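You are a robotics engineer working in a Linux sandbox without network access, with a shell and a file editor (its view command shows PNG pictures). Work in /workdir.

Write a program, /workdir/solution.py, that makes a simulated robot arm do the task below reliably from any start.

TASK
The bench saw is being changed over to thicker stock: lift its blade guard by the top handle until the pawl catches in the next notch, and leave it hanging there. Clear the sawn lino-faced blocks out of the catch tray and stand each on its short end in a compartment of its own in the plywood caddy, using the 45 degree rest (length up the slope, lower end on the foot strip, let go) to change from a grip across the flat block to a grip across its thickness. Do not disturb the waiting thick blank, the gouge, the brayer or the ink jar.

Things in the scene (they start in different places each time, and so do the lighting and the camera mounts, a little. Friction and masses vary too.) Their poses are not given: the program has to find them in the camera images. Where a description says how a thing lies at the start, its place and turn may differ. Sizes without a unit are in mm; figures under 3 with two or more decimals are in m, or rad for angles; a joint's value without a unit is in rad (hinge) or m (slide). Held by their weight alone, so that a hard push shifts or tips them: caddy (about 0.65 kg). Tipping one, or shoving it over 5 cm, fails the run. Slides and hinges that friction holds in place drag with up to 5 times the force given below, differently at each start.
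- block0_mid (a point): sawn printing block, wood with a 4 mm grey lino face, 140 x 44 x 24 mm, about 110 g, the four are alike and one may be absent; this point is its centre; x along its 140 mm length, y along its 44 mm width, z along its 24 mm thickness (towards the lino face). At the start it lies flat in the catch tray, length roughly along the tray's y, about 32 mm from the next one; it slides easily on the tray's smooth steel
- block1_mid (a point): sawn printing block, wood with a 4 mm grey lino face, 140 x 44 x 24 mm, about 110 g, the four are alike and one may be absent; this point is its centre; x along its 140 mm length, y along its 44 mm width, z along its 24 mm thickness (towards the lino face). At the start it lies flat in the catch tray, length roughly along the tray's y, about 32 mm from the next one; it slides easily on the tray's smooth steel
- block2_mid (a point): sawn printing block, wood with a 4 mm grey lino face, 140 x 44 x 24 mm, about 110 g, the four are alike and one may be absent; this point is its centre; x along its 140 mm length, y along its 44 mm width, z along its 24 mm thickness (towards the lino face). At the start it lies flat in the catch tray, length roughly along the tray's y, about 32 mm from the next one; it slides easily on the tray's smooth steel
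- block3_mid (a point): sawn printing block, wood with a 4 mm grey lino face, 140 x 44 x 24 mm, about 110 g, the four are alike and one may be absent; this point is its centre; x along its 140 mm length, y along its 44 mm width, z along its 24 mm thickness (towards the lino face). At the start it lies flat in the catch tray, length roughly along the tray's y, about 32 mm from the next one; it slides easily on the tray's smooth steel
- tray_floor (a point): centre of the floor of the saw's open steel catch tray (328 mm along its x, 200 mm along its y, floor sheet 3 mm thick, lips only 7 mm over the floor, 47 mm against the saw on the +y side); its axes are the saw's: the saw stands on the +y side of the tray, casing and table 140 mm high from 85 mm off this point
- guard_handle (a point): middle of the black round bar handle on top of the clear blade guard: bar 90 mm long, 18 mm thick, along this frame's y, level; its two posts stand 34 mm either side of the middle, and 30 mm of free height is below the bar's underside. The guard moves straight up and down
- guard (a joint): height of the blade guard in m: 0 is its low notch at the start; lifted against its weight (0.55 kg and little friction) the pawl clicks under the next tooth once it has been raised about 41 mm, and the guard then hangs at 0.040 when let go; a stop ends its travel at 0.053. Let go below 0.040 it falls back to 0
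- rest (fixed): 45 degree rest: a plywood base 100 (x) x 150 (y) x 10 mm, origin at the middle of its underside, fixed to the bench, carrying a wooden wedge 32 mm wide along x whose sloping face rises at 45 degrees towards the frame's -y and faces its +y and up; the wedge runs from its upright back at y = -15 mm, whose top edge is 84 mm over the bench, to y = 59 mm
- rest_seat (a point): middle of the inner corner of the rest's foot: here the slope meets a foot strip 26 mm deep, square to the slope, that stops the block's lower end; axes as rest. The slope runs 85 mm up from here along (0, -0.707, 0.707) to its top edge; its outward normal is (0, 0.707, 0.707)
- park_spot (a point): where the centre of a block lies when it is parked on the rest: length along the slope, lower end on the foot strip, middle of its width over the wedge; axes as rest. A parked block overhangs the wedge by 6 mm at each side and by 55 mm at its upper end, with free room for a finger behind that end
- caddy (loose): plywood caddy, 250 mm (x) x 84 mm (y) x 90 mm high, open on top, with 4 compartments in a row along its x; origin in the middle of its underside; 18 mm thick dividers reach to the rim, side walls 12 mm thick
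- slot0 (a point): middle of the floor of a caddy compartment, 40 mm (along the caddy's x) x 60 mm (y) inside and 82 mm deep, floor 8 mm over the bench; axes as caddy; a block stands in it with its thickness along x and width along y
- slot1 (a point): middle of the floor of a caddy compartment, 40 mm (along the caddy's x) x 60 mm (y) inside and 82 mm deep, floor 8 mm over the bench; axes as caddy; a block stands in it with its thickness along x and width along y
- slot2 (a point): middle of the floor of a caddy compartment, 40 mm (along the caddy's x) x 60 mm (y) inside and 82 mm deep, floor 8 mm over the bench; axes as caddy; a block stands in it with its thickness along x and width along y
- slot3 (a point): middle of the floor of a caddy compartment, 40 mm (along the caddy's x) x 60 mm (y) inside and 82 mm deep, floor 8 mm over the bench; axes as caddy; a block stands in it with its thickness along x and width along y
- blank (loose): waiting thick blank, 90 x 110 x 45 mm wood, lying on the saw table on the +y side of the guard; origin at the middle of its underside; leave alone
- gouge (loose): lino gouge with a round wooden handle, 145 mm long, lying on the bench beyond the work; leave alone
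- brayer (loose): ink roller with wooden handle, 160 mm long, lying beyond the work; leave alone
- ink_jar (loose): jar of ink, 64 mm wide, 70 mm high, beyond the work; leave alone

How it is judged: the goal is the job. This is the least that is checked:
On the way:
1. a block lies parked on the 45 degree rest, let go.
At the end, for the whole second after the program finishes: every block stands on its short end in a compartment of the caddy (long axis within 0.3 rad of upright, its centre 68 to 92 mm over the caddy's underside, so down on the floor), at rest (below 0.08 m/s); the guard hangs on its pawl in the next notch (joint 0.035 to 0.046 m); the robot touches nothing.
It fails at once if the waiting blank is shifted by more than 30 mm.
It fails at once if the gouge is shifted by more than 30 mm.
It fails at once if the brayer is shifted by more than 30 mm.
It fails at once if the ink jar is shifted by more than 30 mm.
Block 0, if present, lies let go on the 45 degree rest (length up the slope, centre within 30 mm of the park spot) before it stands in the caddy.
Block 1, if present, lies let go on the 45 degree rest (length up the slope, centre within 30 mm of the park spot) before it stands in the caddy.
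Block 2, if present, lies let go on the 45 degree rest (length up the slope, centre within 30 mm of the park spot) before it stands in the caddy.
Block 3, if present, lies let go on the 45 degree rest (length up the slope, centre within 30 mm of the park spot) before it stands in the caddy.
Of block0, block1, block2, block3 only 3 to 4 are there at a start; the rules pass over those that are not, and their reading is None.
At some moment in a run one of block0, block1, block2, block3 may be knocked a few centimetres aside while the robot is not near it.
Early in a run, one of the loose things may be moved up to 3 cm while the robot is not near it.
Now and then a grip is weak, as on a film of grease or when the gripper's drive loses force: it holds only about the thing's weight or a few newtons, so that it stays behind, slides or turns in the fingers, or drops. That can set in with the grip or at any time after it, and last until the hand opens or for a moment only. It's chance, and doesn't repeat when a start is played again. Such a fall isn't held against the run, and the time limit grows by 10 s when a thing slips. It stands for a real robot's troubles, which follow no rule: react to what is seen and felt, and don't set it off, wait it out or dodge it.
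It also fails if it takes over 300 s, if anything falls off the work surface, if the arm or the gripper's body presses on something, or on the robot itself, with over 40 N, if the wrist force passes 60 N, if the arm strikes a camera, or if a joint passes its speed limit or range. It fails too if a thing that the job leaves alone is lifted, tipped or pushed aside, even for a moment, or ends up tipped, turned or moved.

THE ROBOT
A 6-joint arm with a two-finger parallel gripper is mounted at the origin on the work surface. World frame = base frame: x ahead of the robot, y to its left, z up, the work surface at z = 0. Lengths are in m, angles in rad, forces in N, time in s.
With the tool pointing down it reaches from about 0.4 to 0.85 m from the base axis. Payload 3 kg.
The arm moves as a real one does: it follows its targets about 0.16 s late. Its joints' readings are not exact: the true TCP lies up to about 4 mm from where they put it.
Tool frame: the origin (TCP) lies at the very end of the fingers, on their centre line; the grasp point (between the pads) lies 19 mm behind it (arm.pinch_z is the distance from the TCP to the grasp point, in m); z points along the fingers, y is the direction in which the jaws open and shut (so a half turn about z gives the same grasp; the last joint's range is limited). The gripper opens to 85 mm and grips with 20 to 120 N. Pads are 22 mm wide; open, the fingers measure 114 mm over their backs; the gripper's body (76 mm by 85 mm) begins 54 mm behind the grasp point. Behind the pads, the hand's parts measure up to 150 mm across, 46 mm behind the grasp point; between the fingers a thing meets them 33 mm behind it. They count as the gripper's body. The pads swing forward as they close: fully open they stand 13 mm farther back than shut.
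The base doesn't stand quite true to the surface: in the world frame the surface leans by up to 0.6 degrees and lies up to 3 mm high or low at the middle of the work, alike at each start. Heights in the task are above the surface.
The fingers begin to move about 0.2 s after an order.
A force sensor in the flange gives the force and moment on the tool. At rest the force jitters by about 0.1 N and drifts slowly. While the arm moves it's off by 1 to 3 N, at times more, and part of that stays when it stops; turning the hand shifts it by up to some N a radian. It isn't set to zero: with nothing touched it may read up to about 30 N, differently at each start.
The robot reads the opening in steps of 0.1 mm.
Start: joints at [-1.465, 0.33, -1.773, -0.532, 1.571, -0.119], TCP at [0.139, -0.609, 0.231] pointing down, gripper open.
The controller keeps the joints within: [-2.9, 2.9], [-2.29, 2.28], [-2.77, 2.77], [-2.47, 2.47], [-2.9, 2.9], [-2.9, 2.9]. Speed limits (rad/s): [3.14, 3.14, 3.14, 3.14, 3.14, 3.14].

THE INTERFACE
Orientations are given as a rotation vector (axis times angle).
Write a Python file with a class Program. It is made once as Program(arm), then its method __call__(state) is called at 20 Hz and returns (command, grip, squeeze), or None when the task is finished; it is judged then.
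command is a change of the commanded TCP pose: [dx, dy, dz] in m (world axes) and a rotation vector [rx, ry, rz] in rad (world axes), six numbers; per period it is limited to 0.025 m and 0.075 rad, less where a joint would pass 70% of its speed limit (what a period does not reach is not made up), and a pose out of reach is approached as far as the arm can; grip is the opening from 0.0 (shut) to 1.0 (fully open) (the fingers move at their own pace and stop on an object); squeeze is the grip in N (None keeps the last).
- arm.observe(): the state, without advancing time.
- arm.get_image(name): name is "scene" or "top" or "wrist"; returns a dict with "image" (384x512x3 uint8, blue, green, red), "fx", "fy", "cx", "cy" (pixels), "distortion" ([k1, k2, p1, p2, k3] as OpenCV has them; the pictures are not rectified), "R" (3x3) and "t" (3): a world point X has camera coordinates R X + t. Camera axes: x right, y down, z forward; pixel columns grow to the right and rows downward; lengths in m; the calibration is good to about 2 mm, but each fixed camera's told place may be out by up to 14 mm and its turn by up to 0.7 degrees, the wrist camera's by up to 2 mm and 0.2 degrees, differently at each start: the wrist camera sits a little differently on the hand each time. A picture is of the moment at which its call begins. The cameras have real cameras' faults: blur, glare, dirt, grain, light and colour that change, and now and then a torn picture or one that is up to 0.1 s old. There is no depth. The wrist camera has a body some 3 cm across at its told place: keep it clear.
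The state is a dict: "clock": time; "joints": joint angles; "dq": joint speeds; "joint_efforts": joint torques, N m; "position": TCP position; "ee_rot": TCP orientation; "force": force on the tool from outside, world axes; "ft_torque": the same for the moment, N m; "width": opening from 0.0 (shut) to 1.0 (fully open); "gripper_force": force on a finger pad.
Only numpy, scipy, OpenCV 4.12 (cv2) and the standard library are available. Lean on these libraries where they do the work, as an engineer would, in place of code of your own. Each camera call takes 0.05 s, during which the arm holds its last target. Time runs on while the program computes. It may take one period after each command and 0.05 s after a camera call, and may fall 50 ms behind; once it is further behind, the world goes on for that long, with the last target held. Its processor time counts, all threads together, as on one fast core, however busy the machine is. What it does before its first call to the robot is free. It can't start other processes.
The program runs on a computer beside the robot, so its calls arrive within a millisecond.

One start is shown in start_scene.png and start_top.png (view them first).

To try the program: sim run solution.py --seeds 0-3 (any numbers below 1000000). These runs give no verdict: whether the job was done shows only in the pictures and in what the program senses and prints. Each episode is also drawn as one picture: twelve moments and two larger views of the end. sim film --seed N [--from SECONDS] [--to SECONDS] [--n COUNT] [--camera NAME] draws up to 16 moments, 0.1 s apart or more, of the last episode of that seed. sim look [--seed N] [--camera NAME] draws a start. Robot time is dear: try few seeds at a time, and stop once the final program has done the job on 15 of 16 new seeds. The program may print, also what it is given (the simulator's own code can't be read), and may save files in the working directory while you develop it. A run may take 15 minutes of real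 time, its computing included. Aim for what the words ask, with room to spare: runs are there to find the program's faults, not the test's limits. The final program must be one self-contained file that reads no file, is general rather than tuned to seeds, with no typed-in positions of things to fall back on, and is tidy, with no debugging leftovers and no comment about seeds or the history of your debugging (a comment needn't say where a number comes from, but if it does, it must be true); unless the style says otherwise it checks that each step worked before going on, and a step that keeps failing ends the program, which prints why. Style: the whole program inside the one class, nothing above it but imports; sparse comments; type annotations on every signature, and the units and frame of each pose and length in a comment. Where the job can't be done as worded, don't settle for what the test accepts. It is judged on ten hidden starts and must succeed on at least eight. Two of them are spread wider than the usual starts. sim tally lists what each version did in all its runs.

View /workdir/start_scene.png

View /workdir/start_top.png

```bash
cd /workdir; ls -la; sim --help; sim run --help; sim look --help; sim film --help; nproc; python3 -c "import cv2,scipy,numpy;print(cv2.__version__,scipy.__version__,numpy.__version__)"
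```

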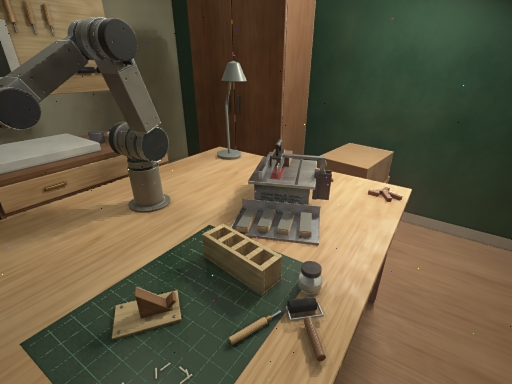

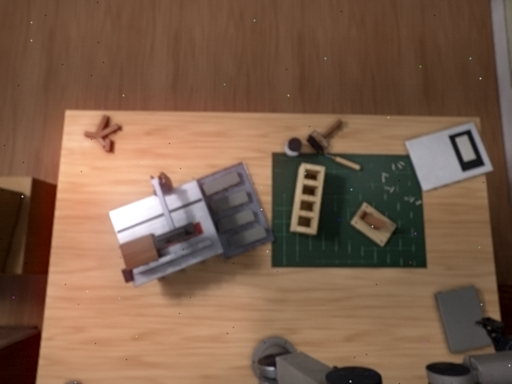

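```text
total 460
drwxr-xr-x  3 agent agent   4096 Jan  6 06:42 .
drwxr-xr-x 23 root  root    4096 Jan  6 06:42 ..
drwxr-xr-x  2 agent agent   4096 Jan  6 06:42 pics
-rw-r--r--  1 agent agent 234294 Jan  1  1970 start_scene.png
-rw-r--r--  1 agent agent 217483 Jan  1  1970 start_top.png
usage: sim [-h] {run,look,film,tally} ...

positional arguments:
  {run,look,film,tally}

options:
  -h, --help            show this help message and exit
usage: sim run [-h] [--seeds SEEDS] [--film] program

positional arguments:
  program

options:
  -h, --help     show this help message and exit
  --seeds SEEDS
  --film
usage: sim look [-h] [--seed SEED] [--camera CAMERA]

options:
  -h, --help       show this help message and exit
  --seed SEED
  --camera CAMERA
usage: sim film [-h] [--seed SEED] [--from START] [--to STOP] [--n N]
                [--camera CAMERA]

options:
  -h, --help       show this help message and exit
  --seed SEED
  --from START
  --to STOP
  --n N
  --camera CAMERA
4
4.12.0 1.16.1 2.3.5
```

```bash
cd /workdir; ls pics; for s in 0 1 2 3 4 5; do sim look --seed $s --camera top; done; sim look --seed 0 --camera wrist; sim look --seed 0; sim tally; ls pics; python3 -c "import matplotlib" 
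```

```text
picture: /workdir/pics/look_1.png
picture: /workdir/pics/look_2.png
picture: /workdir/pics/look_3.png
picture: /workdir/pics/look_4.png
picture: /workdir/pics/look_5.png
picture: /workdir/pics/look_6.png
picture: /workdir/pics/look_7.png
picture: /workdir/pics/look_8.png
no runs yet
look_1.png
look_2.png
look_3.png
look_4.png
look_5.png
look_6.png
look_7.png
look_8.png
Traceback (most recent call last):
  File "<string>", line 1, in <module>
    import matplotlib
ModuleNotFoundError: No module named 'matplotlib'
```

```bash
cd /workdir; python3 -c "
import cv2,numpy as np
im=[cv2.imread(f'pics/look_{i}.png') for i in range(1,9)]
print([i.shape for i in im])
cv2.imwrite('m.png',np.vstack([np.hstack(im[0:3]),np.hstack(im[3:6])]))
"
```

View /workdir/m.png

View /workdir/pics/look_7.png

```text
[(384, 512, 3), (384, 512, 3), (384, 512, 3), (384, 512, 3), (384, 512, 3), (384, 512, 3), (384, 512, 3), (384, 512, 3)]
```

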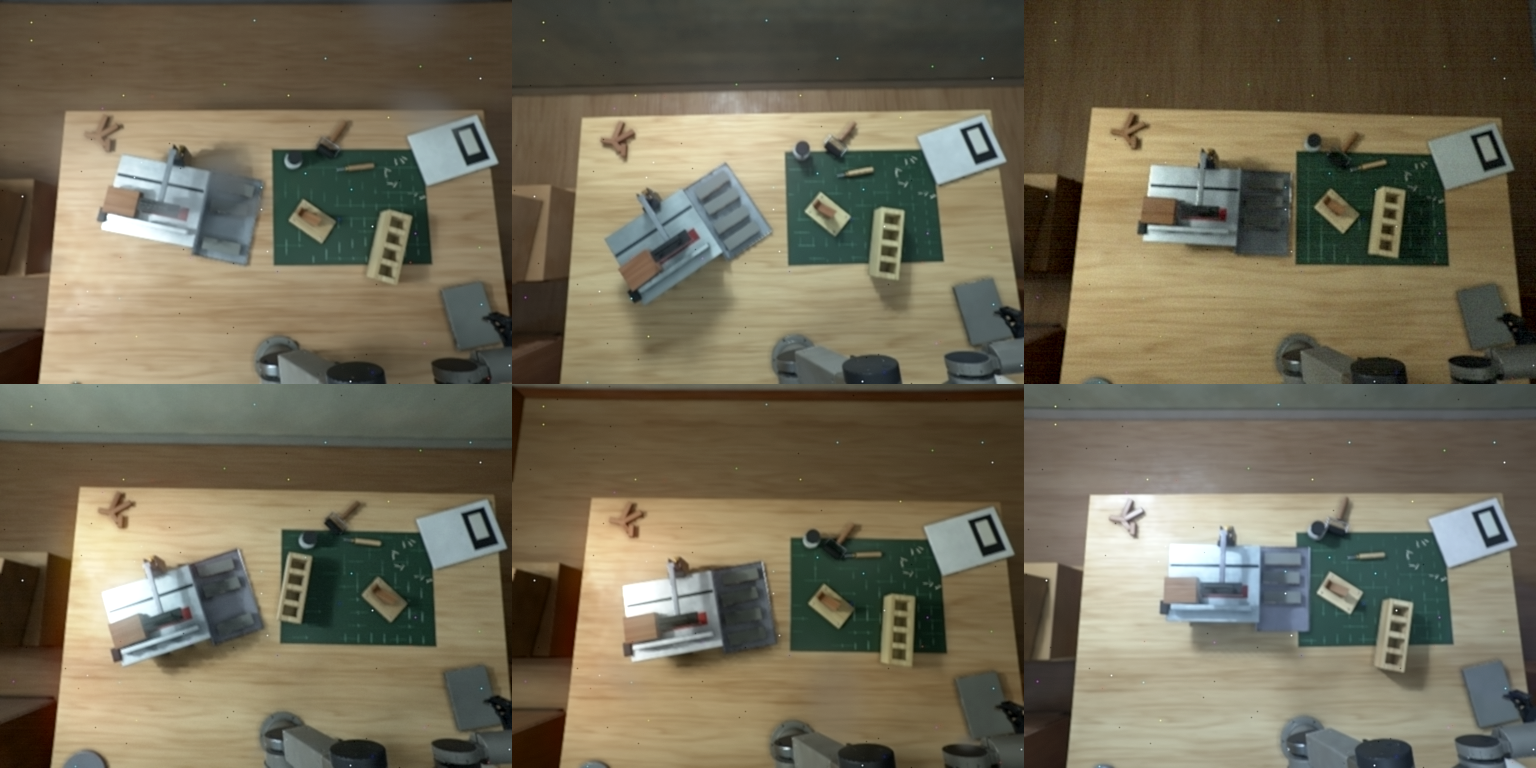

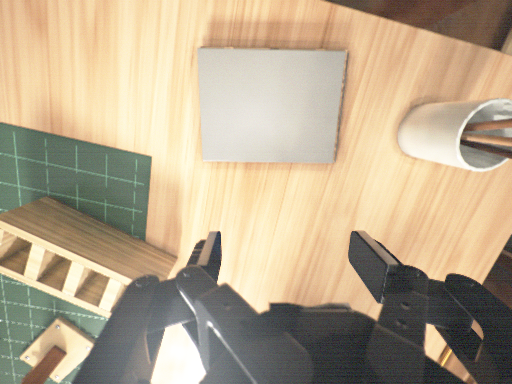

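```bash
cd /workdir; mkdir -p dev data; cat > dev/probe0.py <<'E'
import numpy as np, pickle, cv2
from scipy.spatial.transform import Rotation as Ro
class Program:
    def __init__(s,arm):
        s.arm=arm; s.g=s.run(); s.log=[]; s.im=[]
        print([a for a in dir(arm) if not a.startswith('_')], arm.pinch_z)
    def __call__(s,st):
        s.st=st; s.log.append(st)
        try: return next(s.g)
        except StopIteration:
            pickle.dump((s.log,s.im),open('/workdir/data/p0.pkl','wb')); return None
    def snap(s,n):
        d=s.arm.get_image(n); s.im.append((n,d,s.arm.observe())); return d
    def run(s):
        print(s.st)
        for n in ['scene','top','wrist']:
            d=s.snap(n); print(n,{k:v for k,v in d.items() if k!='image'}, 'C',-np.array(d['R']).T@d['t'])
        R0=Ro.from_rotvec(s.st['ee_rot']).as_matrix(); print(R0)
        print('cam in tool',R0.T@(-np.array(d['R']).T@d['t']-s.st['position']), R0.T@np.array(d['R']).T)
        for c,n in [([0,0,.01,0,0,0],15),([.015,.01,0,0,0,.03],20),([0,0,0,.03,0,0],15),([0,0,0,0,.03,0],15),([0,0,0,-.03,0,0],15),([0,0,0,0,0,.05],15),([0,0,0,0,-.03,0],15)]:
            for i in range(n): yield (c,1.0,None)
            for i in range(12): yield ([0]*6,1.0,None)
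        for i in range(30): yield ([0]*6,0.0,40)
        s.snap('wrist')
        for i in range(30): yield ([0]*6,0.5,40)
        s.snap('wrist')
E
sim run dev/probe0.py --seeds 0
```

```text
seed 0: ran (14.25 s)
  peaks (forces smoothed over 0.04 s; joint_speed as a share of its limit): {'wrist_N': 2.62, 'joint_speed': 0.63}
  printed:
    ['PlanningError', 'get_image', 'observe', 'pinch_z'] 0.0187
    {'clock': 0.0, 'joints': array([-1.46496059,  0.33037204, -1.77323504, -0.53166305,  1.5708007 ,
           -0.11906114]), 'dq': array([ 0.00073212, -0.00027988, -0.00186734, -0.00074871, -0.00109712,
           -0.00025679]), 'joint_efforts': array([-1.28070742e-01, -4.94395731e+01,  2.29298670e+01, -5.63358516e+00,
           -4.38737137e-03,  1.39223512e-03]), 'position': array([ 0.13930917, -0.60904718,  0.23075792]), 'ee_rot': array([-2.45604170e+00,  1.95762884e+00,  1.26109526e-03]), 'force': array([  4.43061646,   8.16058803, -13.64633515]), 'ft_torque': array([ 0.2865826 , -0.02051285,  0.08216554]), 'gripper_force': 0.0, 'width': 1.0006440281030444}
    scene {'fx': 277.776, 'fy': 277.776, 'cx': 269.6546666666666, 'cy': 194.47066666666666, 'distortion': array([0., 0., 0., 0., 0.]), 'R': array([[ 0.88342799,  0.46856086,  0.00238782],
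           [ 0.21348871, -0.39796636, -0.89221374],
           [-0.41710616,  0.78871636, -0.45160707]]), 't': array([-0.55591557,  0.07057467,  1.19289923])} C [ 0.9736101  -0.65229252  0.60301685]
    top {'fx': 340.704, 'fy': 340.704, 'cx': 255.5, 'cy': 191.5, 'distortion': array([-0.05,  0.06,  0.  ,  0.  ,  0.  ]), 'R': array([[-0.01301623, -0.9998951 ,  0.00635361],
           [-0.98600373,  0.01177864, -0.16630664],
           [ 0.16621436, -0.00842937, -0.98605362]]), 't': array([0.08805976, 0.61342336, 1.21594396])} C [0.40387658 0.09107487 1.30044282]
    wrist {'fx': 216.608, 'fy': 231.52, 'cx': 252.14, 'cy': 189.1, 'distortion': array([0., 0., 0., 0., 0.]), 'R': array([[-9.74874150e-01, -2.22754737e-01, -8.48255058e-04],
           [-2.13550659e-01,  9.33496039e-01,  2.88064681e-01],
           [-6.33759294e-02,  2.81007957e-01, -9.57610578e-01]]), 't': array([0.02170439, 0.56002097, 0.55742531])} C [ 0.17607924 -0.67458354  0.37249252]
    [[ 2.23005762e-01 -9.74817119e-01 -1.16895192e-04]
     [-9.74816461e-01 -2.23005748e-01  1.14173339e-03]
     [-1.13904956e-03 -1.40661767e-04 -9.99999341e-01]]
    cam in tool [ 0.07192442 -0.02124905 -0.14181363] [[-2.56602487e-04 -9.57938453e-01 -2.86973613e-01]
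     [ 9.99999717e-01 -4.26646968e-05 -7.51749467e-04]
     [ 7.07886079e-04 -2.86973725e-01  9.57938192e-01]]
seed 0 drawn, picture: /workdir/pics/film_1_0.png
1 run
```

```bash
cd /workdir; cat > dev/kin.py <<'E'
import numpy as np,pickle,cv2
from scipy.spatial.transform import Rotation as Ro
from scipy.optimize import least_squares
log,im=pickle.load(open('data/p0.pkl','rb'))
Q=np.array([l['joints'] for l in log]);P=np.array([l['position'] for l in log]);R=Ro.from_rotvec([l['ee_rot'] for l in log])
np.set_printoptions(precision=4,suppress=True,linewidth=150)
for i in range(0,len(log),14): print(log[i]['clock'],Q[i],P[i],R[i].as_rotvec(),log[i]['force'],log[i]['width'],log[i]['gripper_force'])
# POE fit
q0=Q[0]
def fk(x,Q):
    Rm=np.tile(np.eye(3),(len(Q),1,1));p=np.zeros((len(Q),3))
    for j in range(6):
        w=x[6*j:6*j+3];w=w/np.linalg.norm(w);a=x[6*j+3:6*j+6]
        r=Ro.from_rotvec(np.outer(Q[:,j]-q0[j],w)).as_matrix()
        p=p+np.einsum('nij,nj->ni',Rm,a-r@a);Rm=Rm@r
    return Rm@R[0].as_matrix(),p+Rm@P[0]
def res(x):
    r,p=fk(x,Q)
    return np.r_[(p-P).ravel(),(Ro.from_matrix(r)*R.inv()).as_rotvec().ravel(),[1e-2*(x[6*j:6*j+3]@x[6*j+3:6*j+6]) for j in range(6)],[1e-2*(x[6*j:6*j+3]@x[6*j:6*j+3]-1) for j in range(6)]]
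best=None
for t in range(8):
    s=least_squares(res,np.random.randn(36)*.5,max_nfev=80)
    if best is None or s.cost<best.cost: best=s
print(best.cost);x=best.x.reshape(6,6);print(x)
Rz=Ro.from_rotvec([0,0,-q0[0]]).as_matrix()
print(np.c_[x[:,:3]@Rz.T,x[:,3:]@Rz.T],Rz@P[0])
cv2.imwrite('m.png',np.hstack([d['image'] for n,d,s in im[2:]]))
for l in log[-60:]: print(round(l['clock'],2),round(l['width'],3),round(l['gripper_force'],1),end=' | ')
E
python3 dev/kin.py
```

View /workdir/m.png

View /workdir/pics/film_1_0.png

```text
0.0 [-1.465   0.3304 -1.7732 -0.5317  1.5708 -0.1191] [ 0.1393 -0.609   0.2308] [-2.456   1.9576  0.0013] [  4.4306   8.1606 -13.6463] 1.0006440281030444 0.0
0.85 [-1.465   0.2262 -1.5494 -0.2017  1.5708 -0.119 ] [ 0.1394 -0.6094  0.3366] [-2.4549  1.9568  0.0033] [  4.7513   7.4309 -13.827 ] 1.0006440281030444 0.0
1.55 [-1.4649  0.2075 -1.4325 -0.0687  1.5708 -0.119 ] [ 0.1393 -0.6092  0.3809] [-2.4564  1.958   0.0005] [  4.4172   8.11   -13.9312] 1.0006440281030444 0.0
2.25 [-1.1286  0.0959 -1.5539 -0.0785  1.5708 -0.1319] [ 0.3154 -0.4929  0.3839] [-2.7593  1.5014  0.0005] [  2.1641   8.0707 -12.8932] 1.0006440281030444 0.0
2.95 [-0.8757  0.1358 -1.5148 -0.0785  1.5708 -0.1289] [ 0.4378 -0.4091  0.3818] [-2.9245  1.1458  0.0017] [  0.8025   7.9596 -13.5619] 1.0006440281030444 0.0
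3.65 [-0.9181  0.2555 -1.2511  0.2452  1.7069 -0.189 ] [ 0.4438 -0.4077  0.383 ] [-2.7297  1.061   0.1211] [  0.0881   8.0548 -12.9005] 1.0006440281030444 0.0
4.35 [-0.966   0.4074 -0.9596  0.58    1.8187 -0.2687] [ 0.4405 -0.4088  0.3817] [-2.5302  0.9883  0.2256] [  0.522    7.3156 -11.913 ] 1.0006440281030444 0.0
5.05 [-0.9147  0.63   -0.5327  0.9183  1.6611 -0.1255] [ 0.4375 -0.4132  0.3824] [-2.5325  1.0898  0.562 ] [  1.1019   7.4166 -10.715 ] 1.0006440281030444 0.0
5.75 [-0.8753  0.899  -0.0004  1.2753  1.5674 -0.0277] [ 0.4357 -0.4074  0.3781] [-2.5317  1.1406  0.7802] [  1.8263   7.186  -10.2959] 1.0006440281030444 0.0
6.45 [-0.8251  1.234   0.7917  1.5461  1.4396  0.0985] [ 0.4379 -0.4085  0.3799] [-2.7409  1.3168  0.6732] [  1.3803   8.2969 -12.0314] 1.0006440281030444 0.0
7.15 [-0.792   1.3289  1.0222  1.5817  1.3514  0.1695] [ 0.4375 -0.408   0.3795] [ 2.6668 -1.3315 -0.555 ] [  1.0505   8.3438 -13.0821] 1.0006440281030444 0.0
7.85 [-0.7475  1.4504  1.2986  1.5943  1.2284 -0.3273] [ 0.4373 -0.408   0.3793] [ 2.8444 -0.5615 -0.4754] [ -0.695    6.5064 -12.5122] 1.0006440281030444 0.0
8.55 [-0.737   1.5038  1.4158  1.5857  1.1997 -0.5407] [ 0.4372 -0.4078  0.3792] [ 2.8608 -0.2538 -0.4402] [ -2.3806   5.4467 -12.7801] 1.0006440281030444 0.0
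9.25 [-0.8208  1.646   1.7468  1.5     1.4467 -0.6258] [ 0.4402 -0.4048  0.3793] [ 2.9191 -0.3012  0.0684] [ -1.934    5.3947 -14.4009] 1.0006440281030444 0.0
9.95 [-0.8581  1.6868  1.8252  1.4727  1.5276 -0.6405] [ 0.4376 -0.4078  0.3794] [ 2.9234 -0.3269  0.2125] [ -1.7385   5.168  -14.702 ] 1.0006440281030444 0.0
10.65 [-0.8586  1.6868  1.8252  1.4727  1.5281 -0.6405] [ 0.4375 -0.408   0.3794] [ 2.9236 -0.3275  0.2131] [ -1.7033   5.295  -14.7213] 0.0031615925058548007 0.0
11.35 [-0.8586  1.6868  1.8252  1.4727  1.5282 -0.6405] [ 0.4375 -0.408   0.3794] [ 2.9237 -0.3275  0.213 ] [ -1.8017   5.2507 -14.8799] 0.0 0.0
12.1 [-0.8585  1.6868  1.8252  1.4727  1.5282 -0.6406] [ 0.4375 -0.408   0.3794] [ 2.9236 -0.3274  0.2131] [ -1.8043   5.1398 -14.9699] 0.49953161592505857 0.0
12.8 [-0.8585  1.6868  1.8252  1.4727  1.5282 -0.6405] [ 0.4375 -0.4079  0.3794] [ 2.9236 -0.3274  0.2131] [ -1.7482   5.423  -14.7444] 0.49953161592505857 0.0
1.6030020876956836e-26
[[ 0.      0.      1.     -0.      0.      0.    ]
 [ 0.9944  0.1056  0.     -0.      0.      0.2755]
 [-0.9944 -0.1056 -0.      0.0124 -0.1167  0.6178]
 [ 0.9944  0.1056  0.      0.0411 -0.3864  0.4579]
 [ 0.1056 -0.9944 -0.0011  0.0738  0.0073  0.4584]
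 [-0.0001  0.0011 -1.      0.1393 -0.6088 -0.0007]]
[[-0.      0.      1.     -0.     -0.      0.    ]
 [ 0.      1.      0.     -0.     -0.      0.2755]
 [-0.     -1.     -0.      0.1174  0.      0.6178]
 [ 0.      1.      0.      0.3886 -0.      0.4579]
 [ 1.     -0.     -0.0011  0.0005  0.0742  0.4584]
 [-0.0011  0.     -1.      0.6201  0.0742 -0.0007]] [0.6204 0.0742 0.2308]
9.9 1.001 0.0 | 9.95 1.001 0.0 | 10.0 1.001 0.0 | 10.05 1.001 0.0 | 10.1 0.934 0.0 | 10.15 0.857 0.0 | 10.2 0.776 0.0 | 10.25 0.691 0.0 | 10.3 0.604 0.0 | 10.35 0.515 0.0 | 10.4 0.424 0.0 | 10.45 0.33 0.0 | 10.5 0.237 0.0 | 10.55 0.144 0.0 | 10.6 0.054 0.0 | 10.65 0.003 0.0 | 10.7 0.0 0.0 | 10.75 0.0 0.0 | 10.8 0.0 0.0 | 10.85 0.0 0.0 | 10.9 0.0 0.0 | 10.95 0.0 0.0 | 11.0 0.0 0.0 | 11.05 0.0 0.0 | 11.1 0.0 0.0 | 11.15 0.0 0.0 | 11.2 0.0 0.0 | 11.25 0.0 0.0 | 11.3 0.0 0.0 | 11.35 0.0 0.0 | 11.45 0.0 0.0 | 11.5 0.0 0.0 | 11.55 0.0 0.0 | 11.6 0.0 0.0 | 11.65 0.07 0.0 | 11.7 0.156 0.0 | 11.75 0.243 0.0 | 11.8 0.332 0.0 | 11.85 0.419 0.0 | 11.9 0.493 0.0 | 11.95 0.5 0.0 | 12.0 0.5 0.0 | 12.05 0.5 0.0 | 12.1 0.5 0.0 | 12.15 0.5 0.0 | 12.2 0.5 0.0 | 12.25 0.5 0.0 | 12.3 0.5 0.0 | 12.35 0.5 0.0 | 12.4 0.5 0.0 | 12.45 0.5 0.0 | 12.5 0.5 0.0 | 12.55 0.5 0.0 | 12.6 0.5 0.0 | 12.65 0.5 0.0 | 12.7 0.5 0.0 | 12.75 0.5 0.0 | 12.8 0.5 0.0 | 12.85 0.5 0.0 | 12.9 0.5 0.0 |
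```

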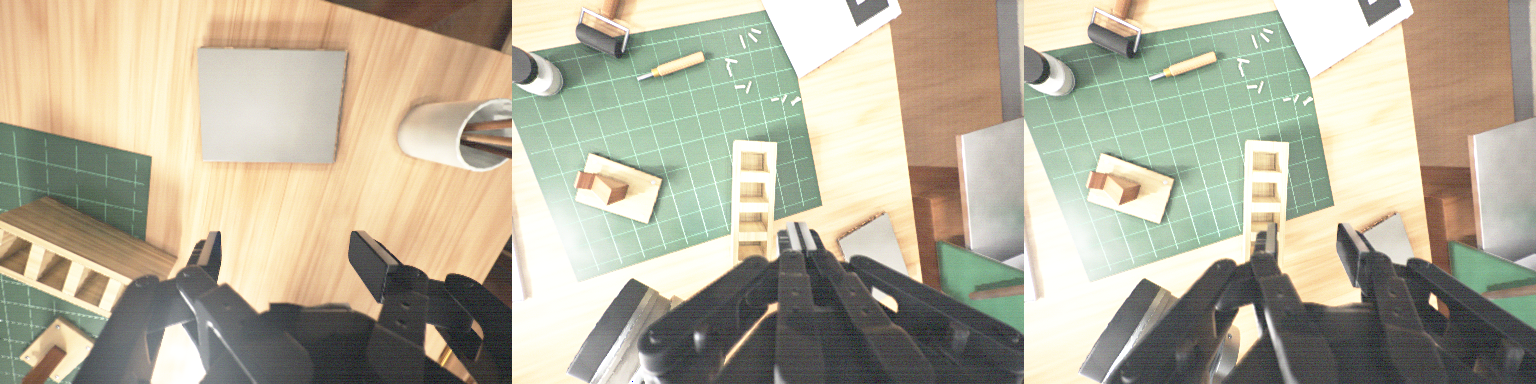

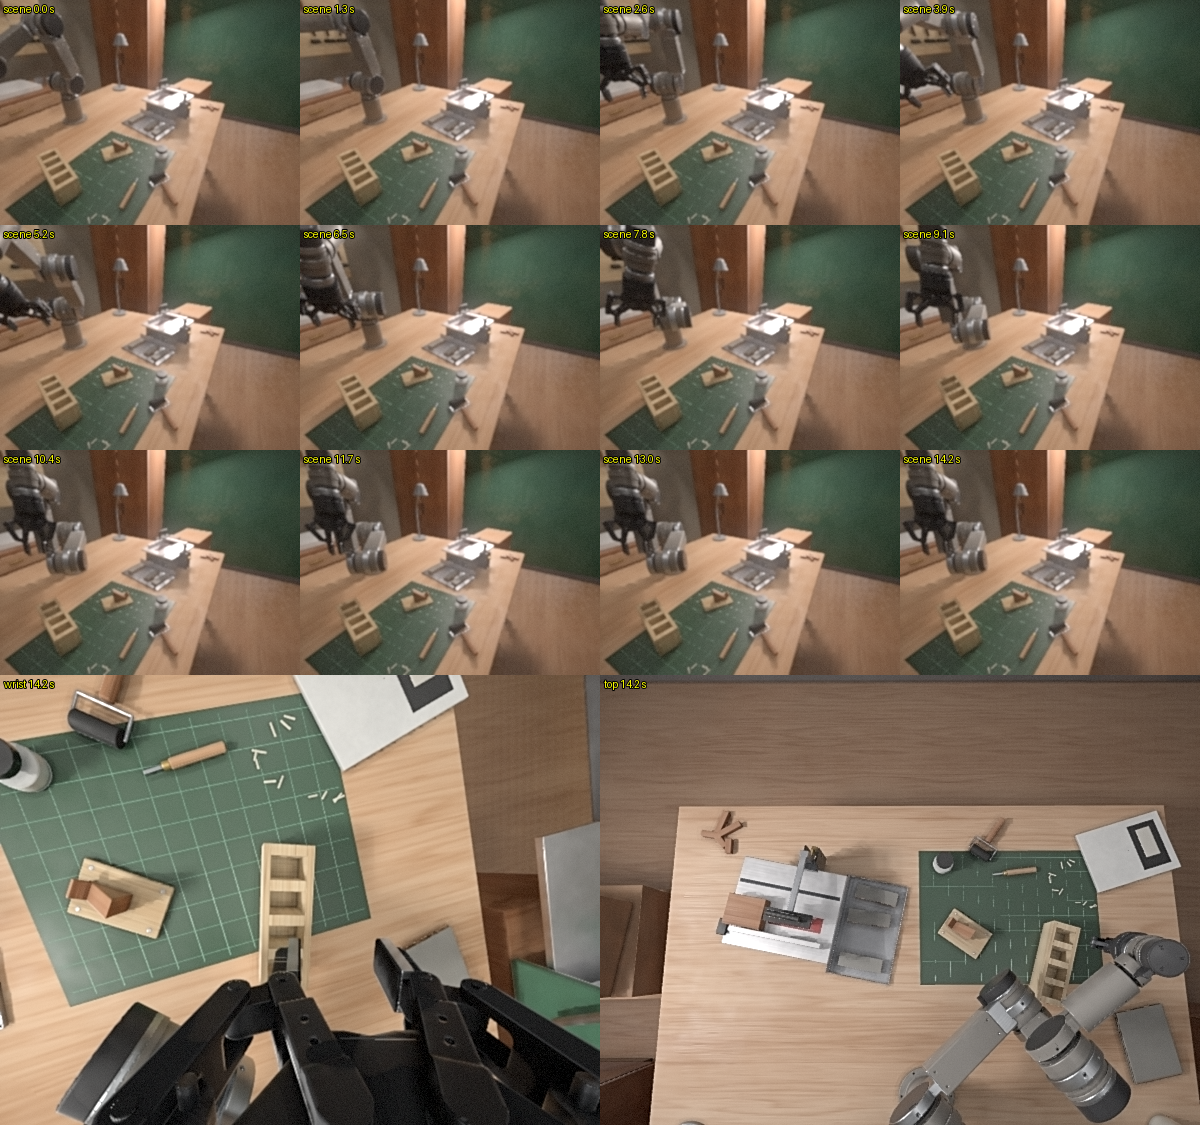

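```bash
cd /workdir; cat > dev/kin2.py <<'E'
import numpy as np,pickle
from scipy.spatial.transform import Rotation as Ro
from scipy.optimize import least_squares
log,im=pickle.load(open('data/p0.pkl','rb'))
def fk(x,q):
    h,a,b,c,d,e=x
    a2=q[1]-q[2];a3=a2+q[3]
    u=np.array([np.sin(a3),0,np.cos(a3)])
    W=np.array([a*np.sin(q[1])+b*np.sin(a2),d,h+a*np.cos(q[1])+b*np.cos(a2)])+c*u
    z=np.sin(q[4])*np.array([u[2],0,-u[0]])-np.cos(q[4])*np.array([0,1,0])
    xx=np.cos(q[5])*u+np.sin(q[5])*np.cross(z,u)
    Z=Ro.from_rotvec([0,0,q[0]]).as_matrix()
    return Z@(W+e*z),Z@np.c_[xx,np.cross(z,xx),z]
s=least_squares(lambda x:np.concatenate([fk(x,l['joints'])[0]-l['position'] for l in log]),[.27,.36,.31,.23,.07,.22])
print(s.x,s.cost,max(np.abs(fk(s.x,l['joints'])[1]-Ro.from_rotvec(l['ee_rot']).as_matrix()).max() for l in log))
for n,d,st in im[2:]:
    R0=Ro.from_rotvec(st['ee_rot']).as_matrix()
    print(R0.T@(-d['R'].T@d['t']-st['position']),Ro.from_matrix(R0.T@d['R'].T).as_rotvec())
E
python3 dev/kin2.py
```

```text
[0.27552 0.3619  0.31484 0.23202 0.07419 0.2269 ] 4.680567942297475e-21 2.916555885690286e-13
[ 0.07193763 -0.0212722  -0.14186464] [-0.22778451 -0.22899004  1.5587607 ]
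[ 0.07194077 -0.02124542 -0.141839  ] [-0.22784629 -0.22900393  1.55878851]
[ 0.07192684 -0.02124083 -0.14182393] [-0.22786406 -0.22901659  1.55881593]
```

```bash
cd /workdir; cat > dev/base.txt <<'E'
import numpy as np, pickle, cv2, os, time
from scipy.spatial.transform import Rotation as Ro
class Program:
    def __init__(s,arm):
        s.arm=arm; s.g=s.run(); s.log=[]; s.im=[]; s.grip=1.0; s.sq=40
    def __call__(s,st):
        s.st=st; s.log.append(st)
        try: return next(s.g)
        except StopIteration:
            n=len([f for f in os.listdir('/workdir/data') if f.startswith(s.tag)])
            key='%08x'%(int(abs(s.log[0]['force'][0])*1e6))
            print(key)
            pickle.dump((s.log,s.im),open(f'/workdir/data/{s.tag}_{key}.pkl','wb')); return None
    def snap(s,n):
        d=s.arm.get_image(n); s.im.append((n,d,s.arm.observe())); return d
    def fk(s,q):
        h,a,b,c,d,e=0.27552,0.3619,0.31484,0.23202,0.07419,0.2269
        a2=q[1]-q[2];a3=a2+q[3]
        u=np.array([np.sin(a3),0,np.cos(a3)])
        W=np.array([a*np.sin(q[1])+b*np.sin(a2),d,h+a*np.cos(q[1])+b*np.cos(a2)])+c*u
        z=np.sin(q[4])*np.array([u[2],0,-u[0]])-np.cos(q[4])*np.array([0,1,0])
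        xx=np.cos(q[5])*u+np.sin(q[5])*np.cross(z,u)
        Z=Ro.from_rotvec([0,0,q[0]]).as_matrix()
        return Z@(W+e*z),Z@np.c_[xx,np.cross(z,xx),z]
    def ik(s,p,R):
        h,a,b,c,d,e=0.27552,0.3619,0.31484,0.23202,0.07419,0.2269
        W=p-e*R[:,2]; r=np.hypot(W[0],W[1])
        q1=np.arctan2(W[1],W[0])-np.arcsin(d/r)
        Z=Ro.from_rotvec([0,0,-q1]).as_matrix(); W=Z@W; z=Z@R[:,2]; x=Z@R[:,0]
        q5=np.arccos(-z[1]); a3=np.arctan2(-z[2],z[0]); u=np.array([np.sin(a3),0,np.cos(a3)])
        q6=np.arctan2(x@np.cross(z,u),x@u)
        J=W-c*u; X,H=J[0],J[2]-h
        q3=-np.arccos((X*X+H*H-a*a-b*b)/(2*a*b))
        q2=np.arctan2(X,H)-np.arctan2(b*np.sin(-q3),a+b*np.cos(q3))
        return np.array([q1,q2,q3,a3-q2+q3,q5,q6])
    def down(s,yaw): return np.array([[np.cos(yaw),np.sin(yaw),0],[np.sin(yaw),-np.cos(yaw),0],[0,0,-1.]])
    def wait(s,n):
        for i in range(n): yield ([0]*6,s.grip,s.sq)
    def go(s,p,R,v=0.4,settle=8):
        q0=s.q; q1=s.ik(np.array(p),R); assert np.isfinite(q1).all()
        P=[s.fk(q0+(q1-q0)*t) for t in np.linspace(0,1,11)]
        L=sum(np.linalg.norm(P[i+1][0]-P[i][0]) for i in range(10)); A=sum(Ro.from_matrix(P[i+1][1]@P[i][1].T).magnitude() for i in range(10))
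        n=int(max(L/v,A/1.3,np.abs(q1-q0).max()/1.8,.2)*1.5/.05)+1
        a=P[0]
        for i in range(1,n+1):
            t=i/n; b=s.fk(q0+(q1-q0)*(3*t*t-2*t**3))
            yield (np.r_[b[0]-a[0],Ro.from_matrix(b[1]@a[1].T).as_rotvec()],s.grip,s.sq); a=b
        s.q=q1
        yield from s.wait(settle)
E
cat dev/base.txt > dev/probe1.py; cat >> dev/probe1.py <<'E'
    tag='sv'
    def run(s):
        s.q=s.st['joints']
        s.snap('top'); s.snap('top'); s.snap('scene')
        for b in [-.55,-.1,.25,.6]:
            p=[.54*np.cos(b),.54*np.sin(b),.36]
            yield from s.go(p,s.down(b))
            print(s.st['clock'],s.st['position']-p)
            s.snap('wrist')
E
sim run dev/probe1.py --seeds 0-3
```

```text
seed 0: ran (7.55 s)
  peaks (forces smoothed over 0.04 s; joint_speed as a share of its limit): {'wrist_N': 1.31, 'joint_speed': 0.22}
  printed:
    2.4 [-0.000138   -0.00031827  0.00023752]
    3.8 [ 6.28052818e-05 -4.47636830e-04  4.64225264e-04]
    5.0 [ 0.00011339 -0.00047018  0.00128024]
    6.2 [ 0.00024857 -0.00038818  0.00127899]
    00439b18
seed 1: ran (7.55 s)
  peaks (forces smoothed over 0.04 s; joint_speed as a share of its limit): {'wrist_N': 1.31, 'joint_speed': 0.22}
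  printed:
    2.4 [-0.00016091 -0.00032092  0.00028115]
    3.8 [ 6.14477045e-05 -4.63096172e-04  5.18729990e-04]
    5.0 [ 0.00011098 -0.0004848   0.00123486]
    6.2 [ 0.00025222 -0.00037835  0.00123042]
    00110be1
seed 2: ran (7.55 s)
  peaks (forces smoothed over 0.04 s; joint_speed as a share of its limit): {'wrist_N': 1.31, 'joint_speed': 0.22}
  printed:
    2.4 [-0.00017344 -0.000344    0.00029271]
    3.8 [ 4.26371708e-05 -4.80994331e-04  5.06237644e-04]
    5.0 [ 0.0001292  -0.00048707  0.00100167]
    6.2 [ 0.00026762 -0.00036818  0.00101607]
    00051a68
seed 3: ran (7.55 s)
  peaks (forces smoothed over 0.04 s; joint_speed as a share of its limit): {'wrist_N': 1.31, 'joint_speed': 0.22}
  printed:
    2.4 [-0.00016678 -0.00033514  0.00027466]
    3.8 [ 6.32698269e-05 -4.86508187e-04  5.43339202e-04]
    5.0 [ 0.00013774 -0.00047554  0.00102882]
    6.2 [ 0.00025144 -0.00034555  0.00103926]
    003bf2e8
seed 0 drawn, picture: /workdir/pics/film_5_0.png
seed 1 drawn, picture: /workdir/pics/film_5_1.png
seed 2 drawn, picture: /workdir/pics/film_5_2.png
seed 3 drawn, picture: /workdir/pics/film_5_3.png
4 run
```

```bash
cd /workdir; python3 -c "
import cv2,numpy as np,pickle
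rows=[]
for k in ['00439b18','00110be1','00051a68','003bf2e8']:
    log,im=pickle.load(open(f'data/sv_{k}.pkl','rb'))
    rows.append(np.hstack([im[i][1]['image'] for i in (6,5,4,3)]))
    for n,d,s in im[:4]: print(n,[round(d[k],1) for k in ('fx','fy','cx','cy')],d['distortion'])
cv2.imwrite('m.png',np.vstack(rows))
"
```

View /workdir/m.png

```text
top [340.7, 340.7, 255.5, 191.5] [-0.05  0.06  0.    0.    0.  ]
top [340.7, 340.7, 255.5, 191.5] [-0.05  0.06  0.    0.    0.  ]
scene [277.8, 277.8, 269.7, 194.5] [0. 0. 0. 0. 0.]
wrist [216.6, 231.5, 252.1, 189.1] [0. 0. 0. 0. 0.]
top [340.7, 340.7, 255.5, 191.5] [-0.05  0.06  0.    0.    0.  ]
top [340.7, 340.7, 255.5, 191.5] [-0.05  0.06  0.    0.    0.  ]
scene [277.8, 277.8, 269.7, 194.5] [0. 0. 0. 0. 0.]
wrist [216.6, 231.5, 252.1, 189.1] [0. 0. 0. 0. 0.]
top [340.7, 340.7, 255.5, 191.5] [-0.05  0.06  0.    0.    0.  ]
top [340.7, 340.7, 255.5, 191.5] [-0.05  0.06  0.    0.    0.  ]
scene [277.8, 277.8, 269.7, 194.5] [0. 0. 0. 0. 0.]
wrist [216.6, 231.5, 252.1, 189.1] [0. 0. 0. 0. 0.]
top [340.7, 340.7, 255.5, 191.5] [-0.05  0.06  0.    0.    0.  ]
top [340.7, 340.7, 255.5, 191.5] [-0.05  0.06  0.    0.    0.  ]
scene [277.8, 277.8, 269.7, 194.5] [0. 0. 0. 0. 0.]
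wrist [216.6, 231.5, 252.1, 189.1] [0. 0. 0. 0. 0.]
```

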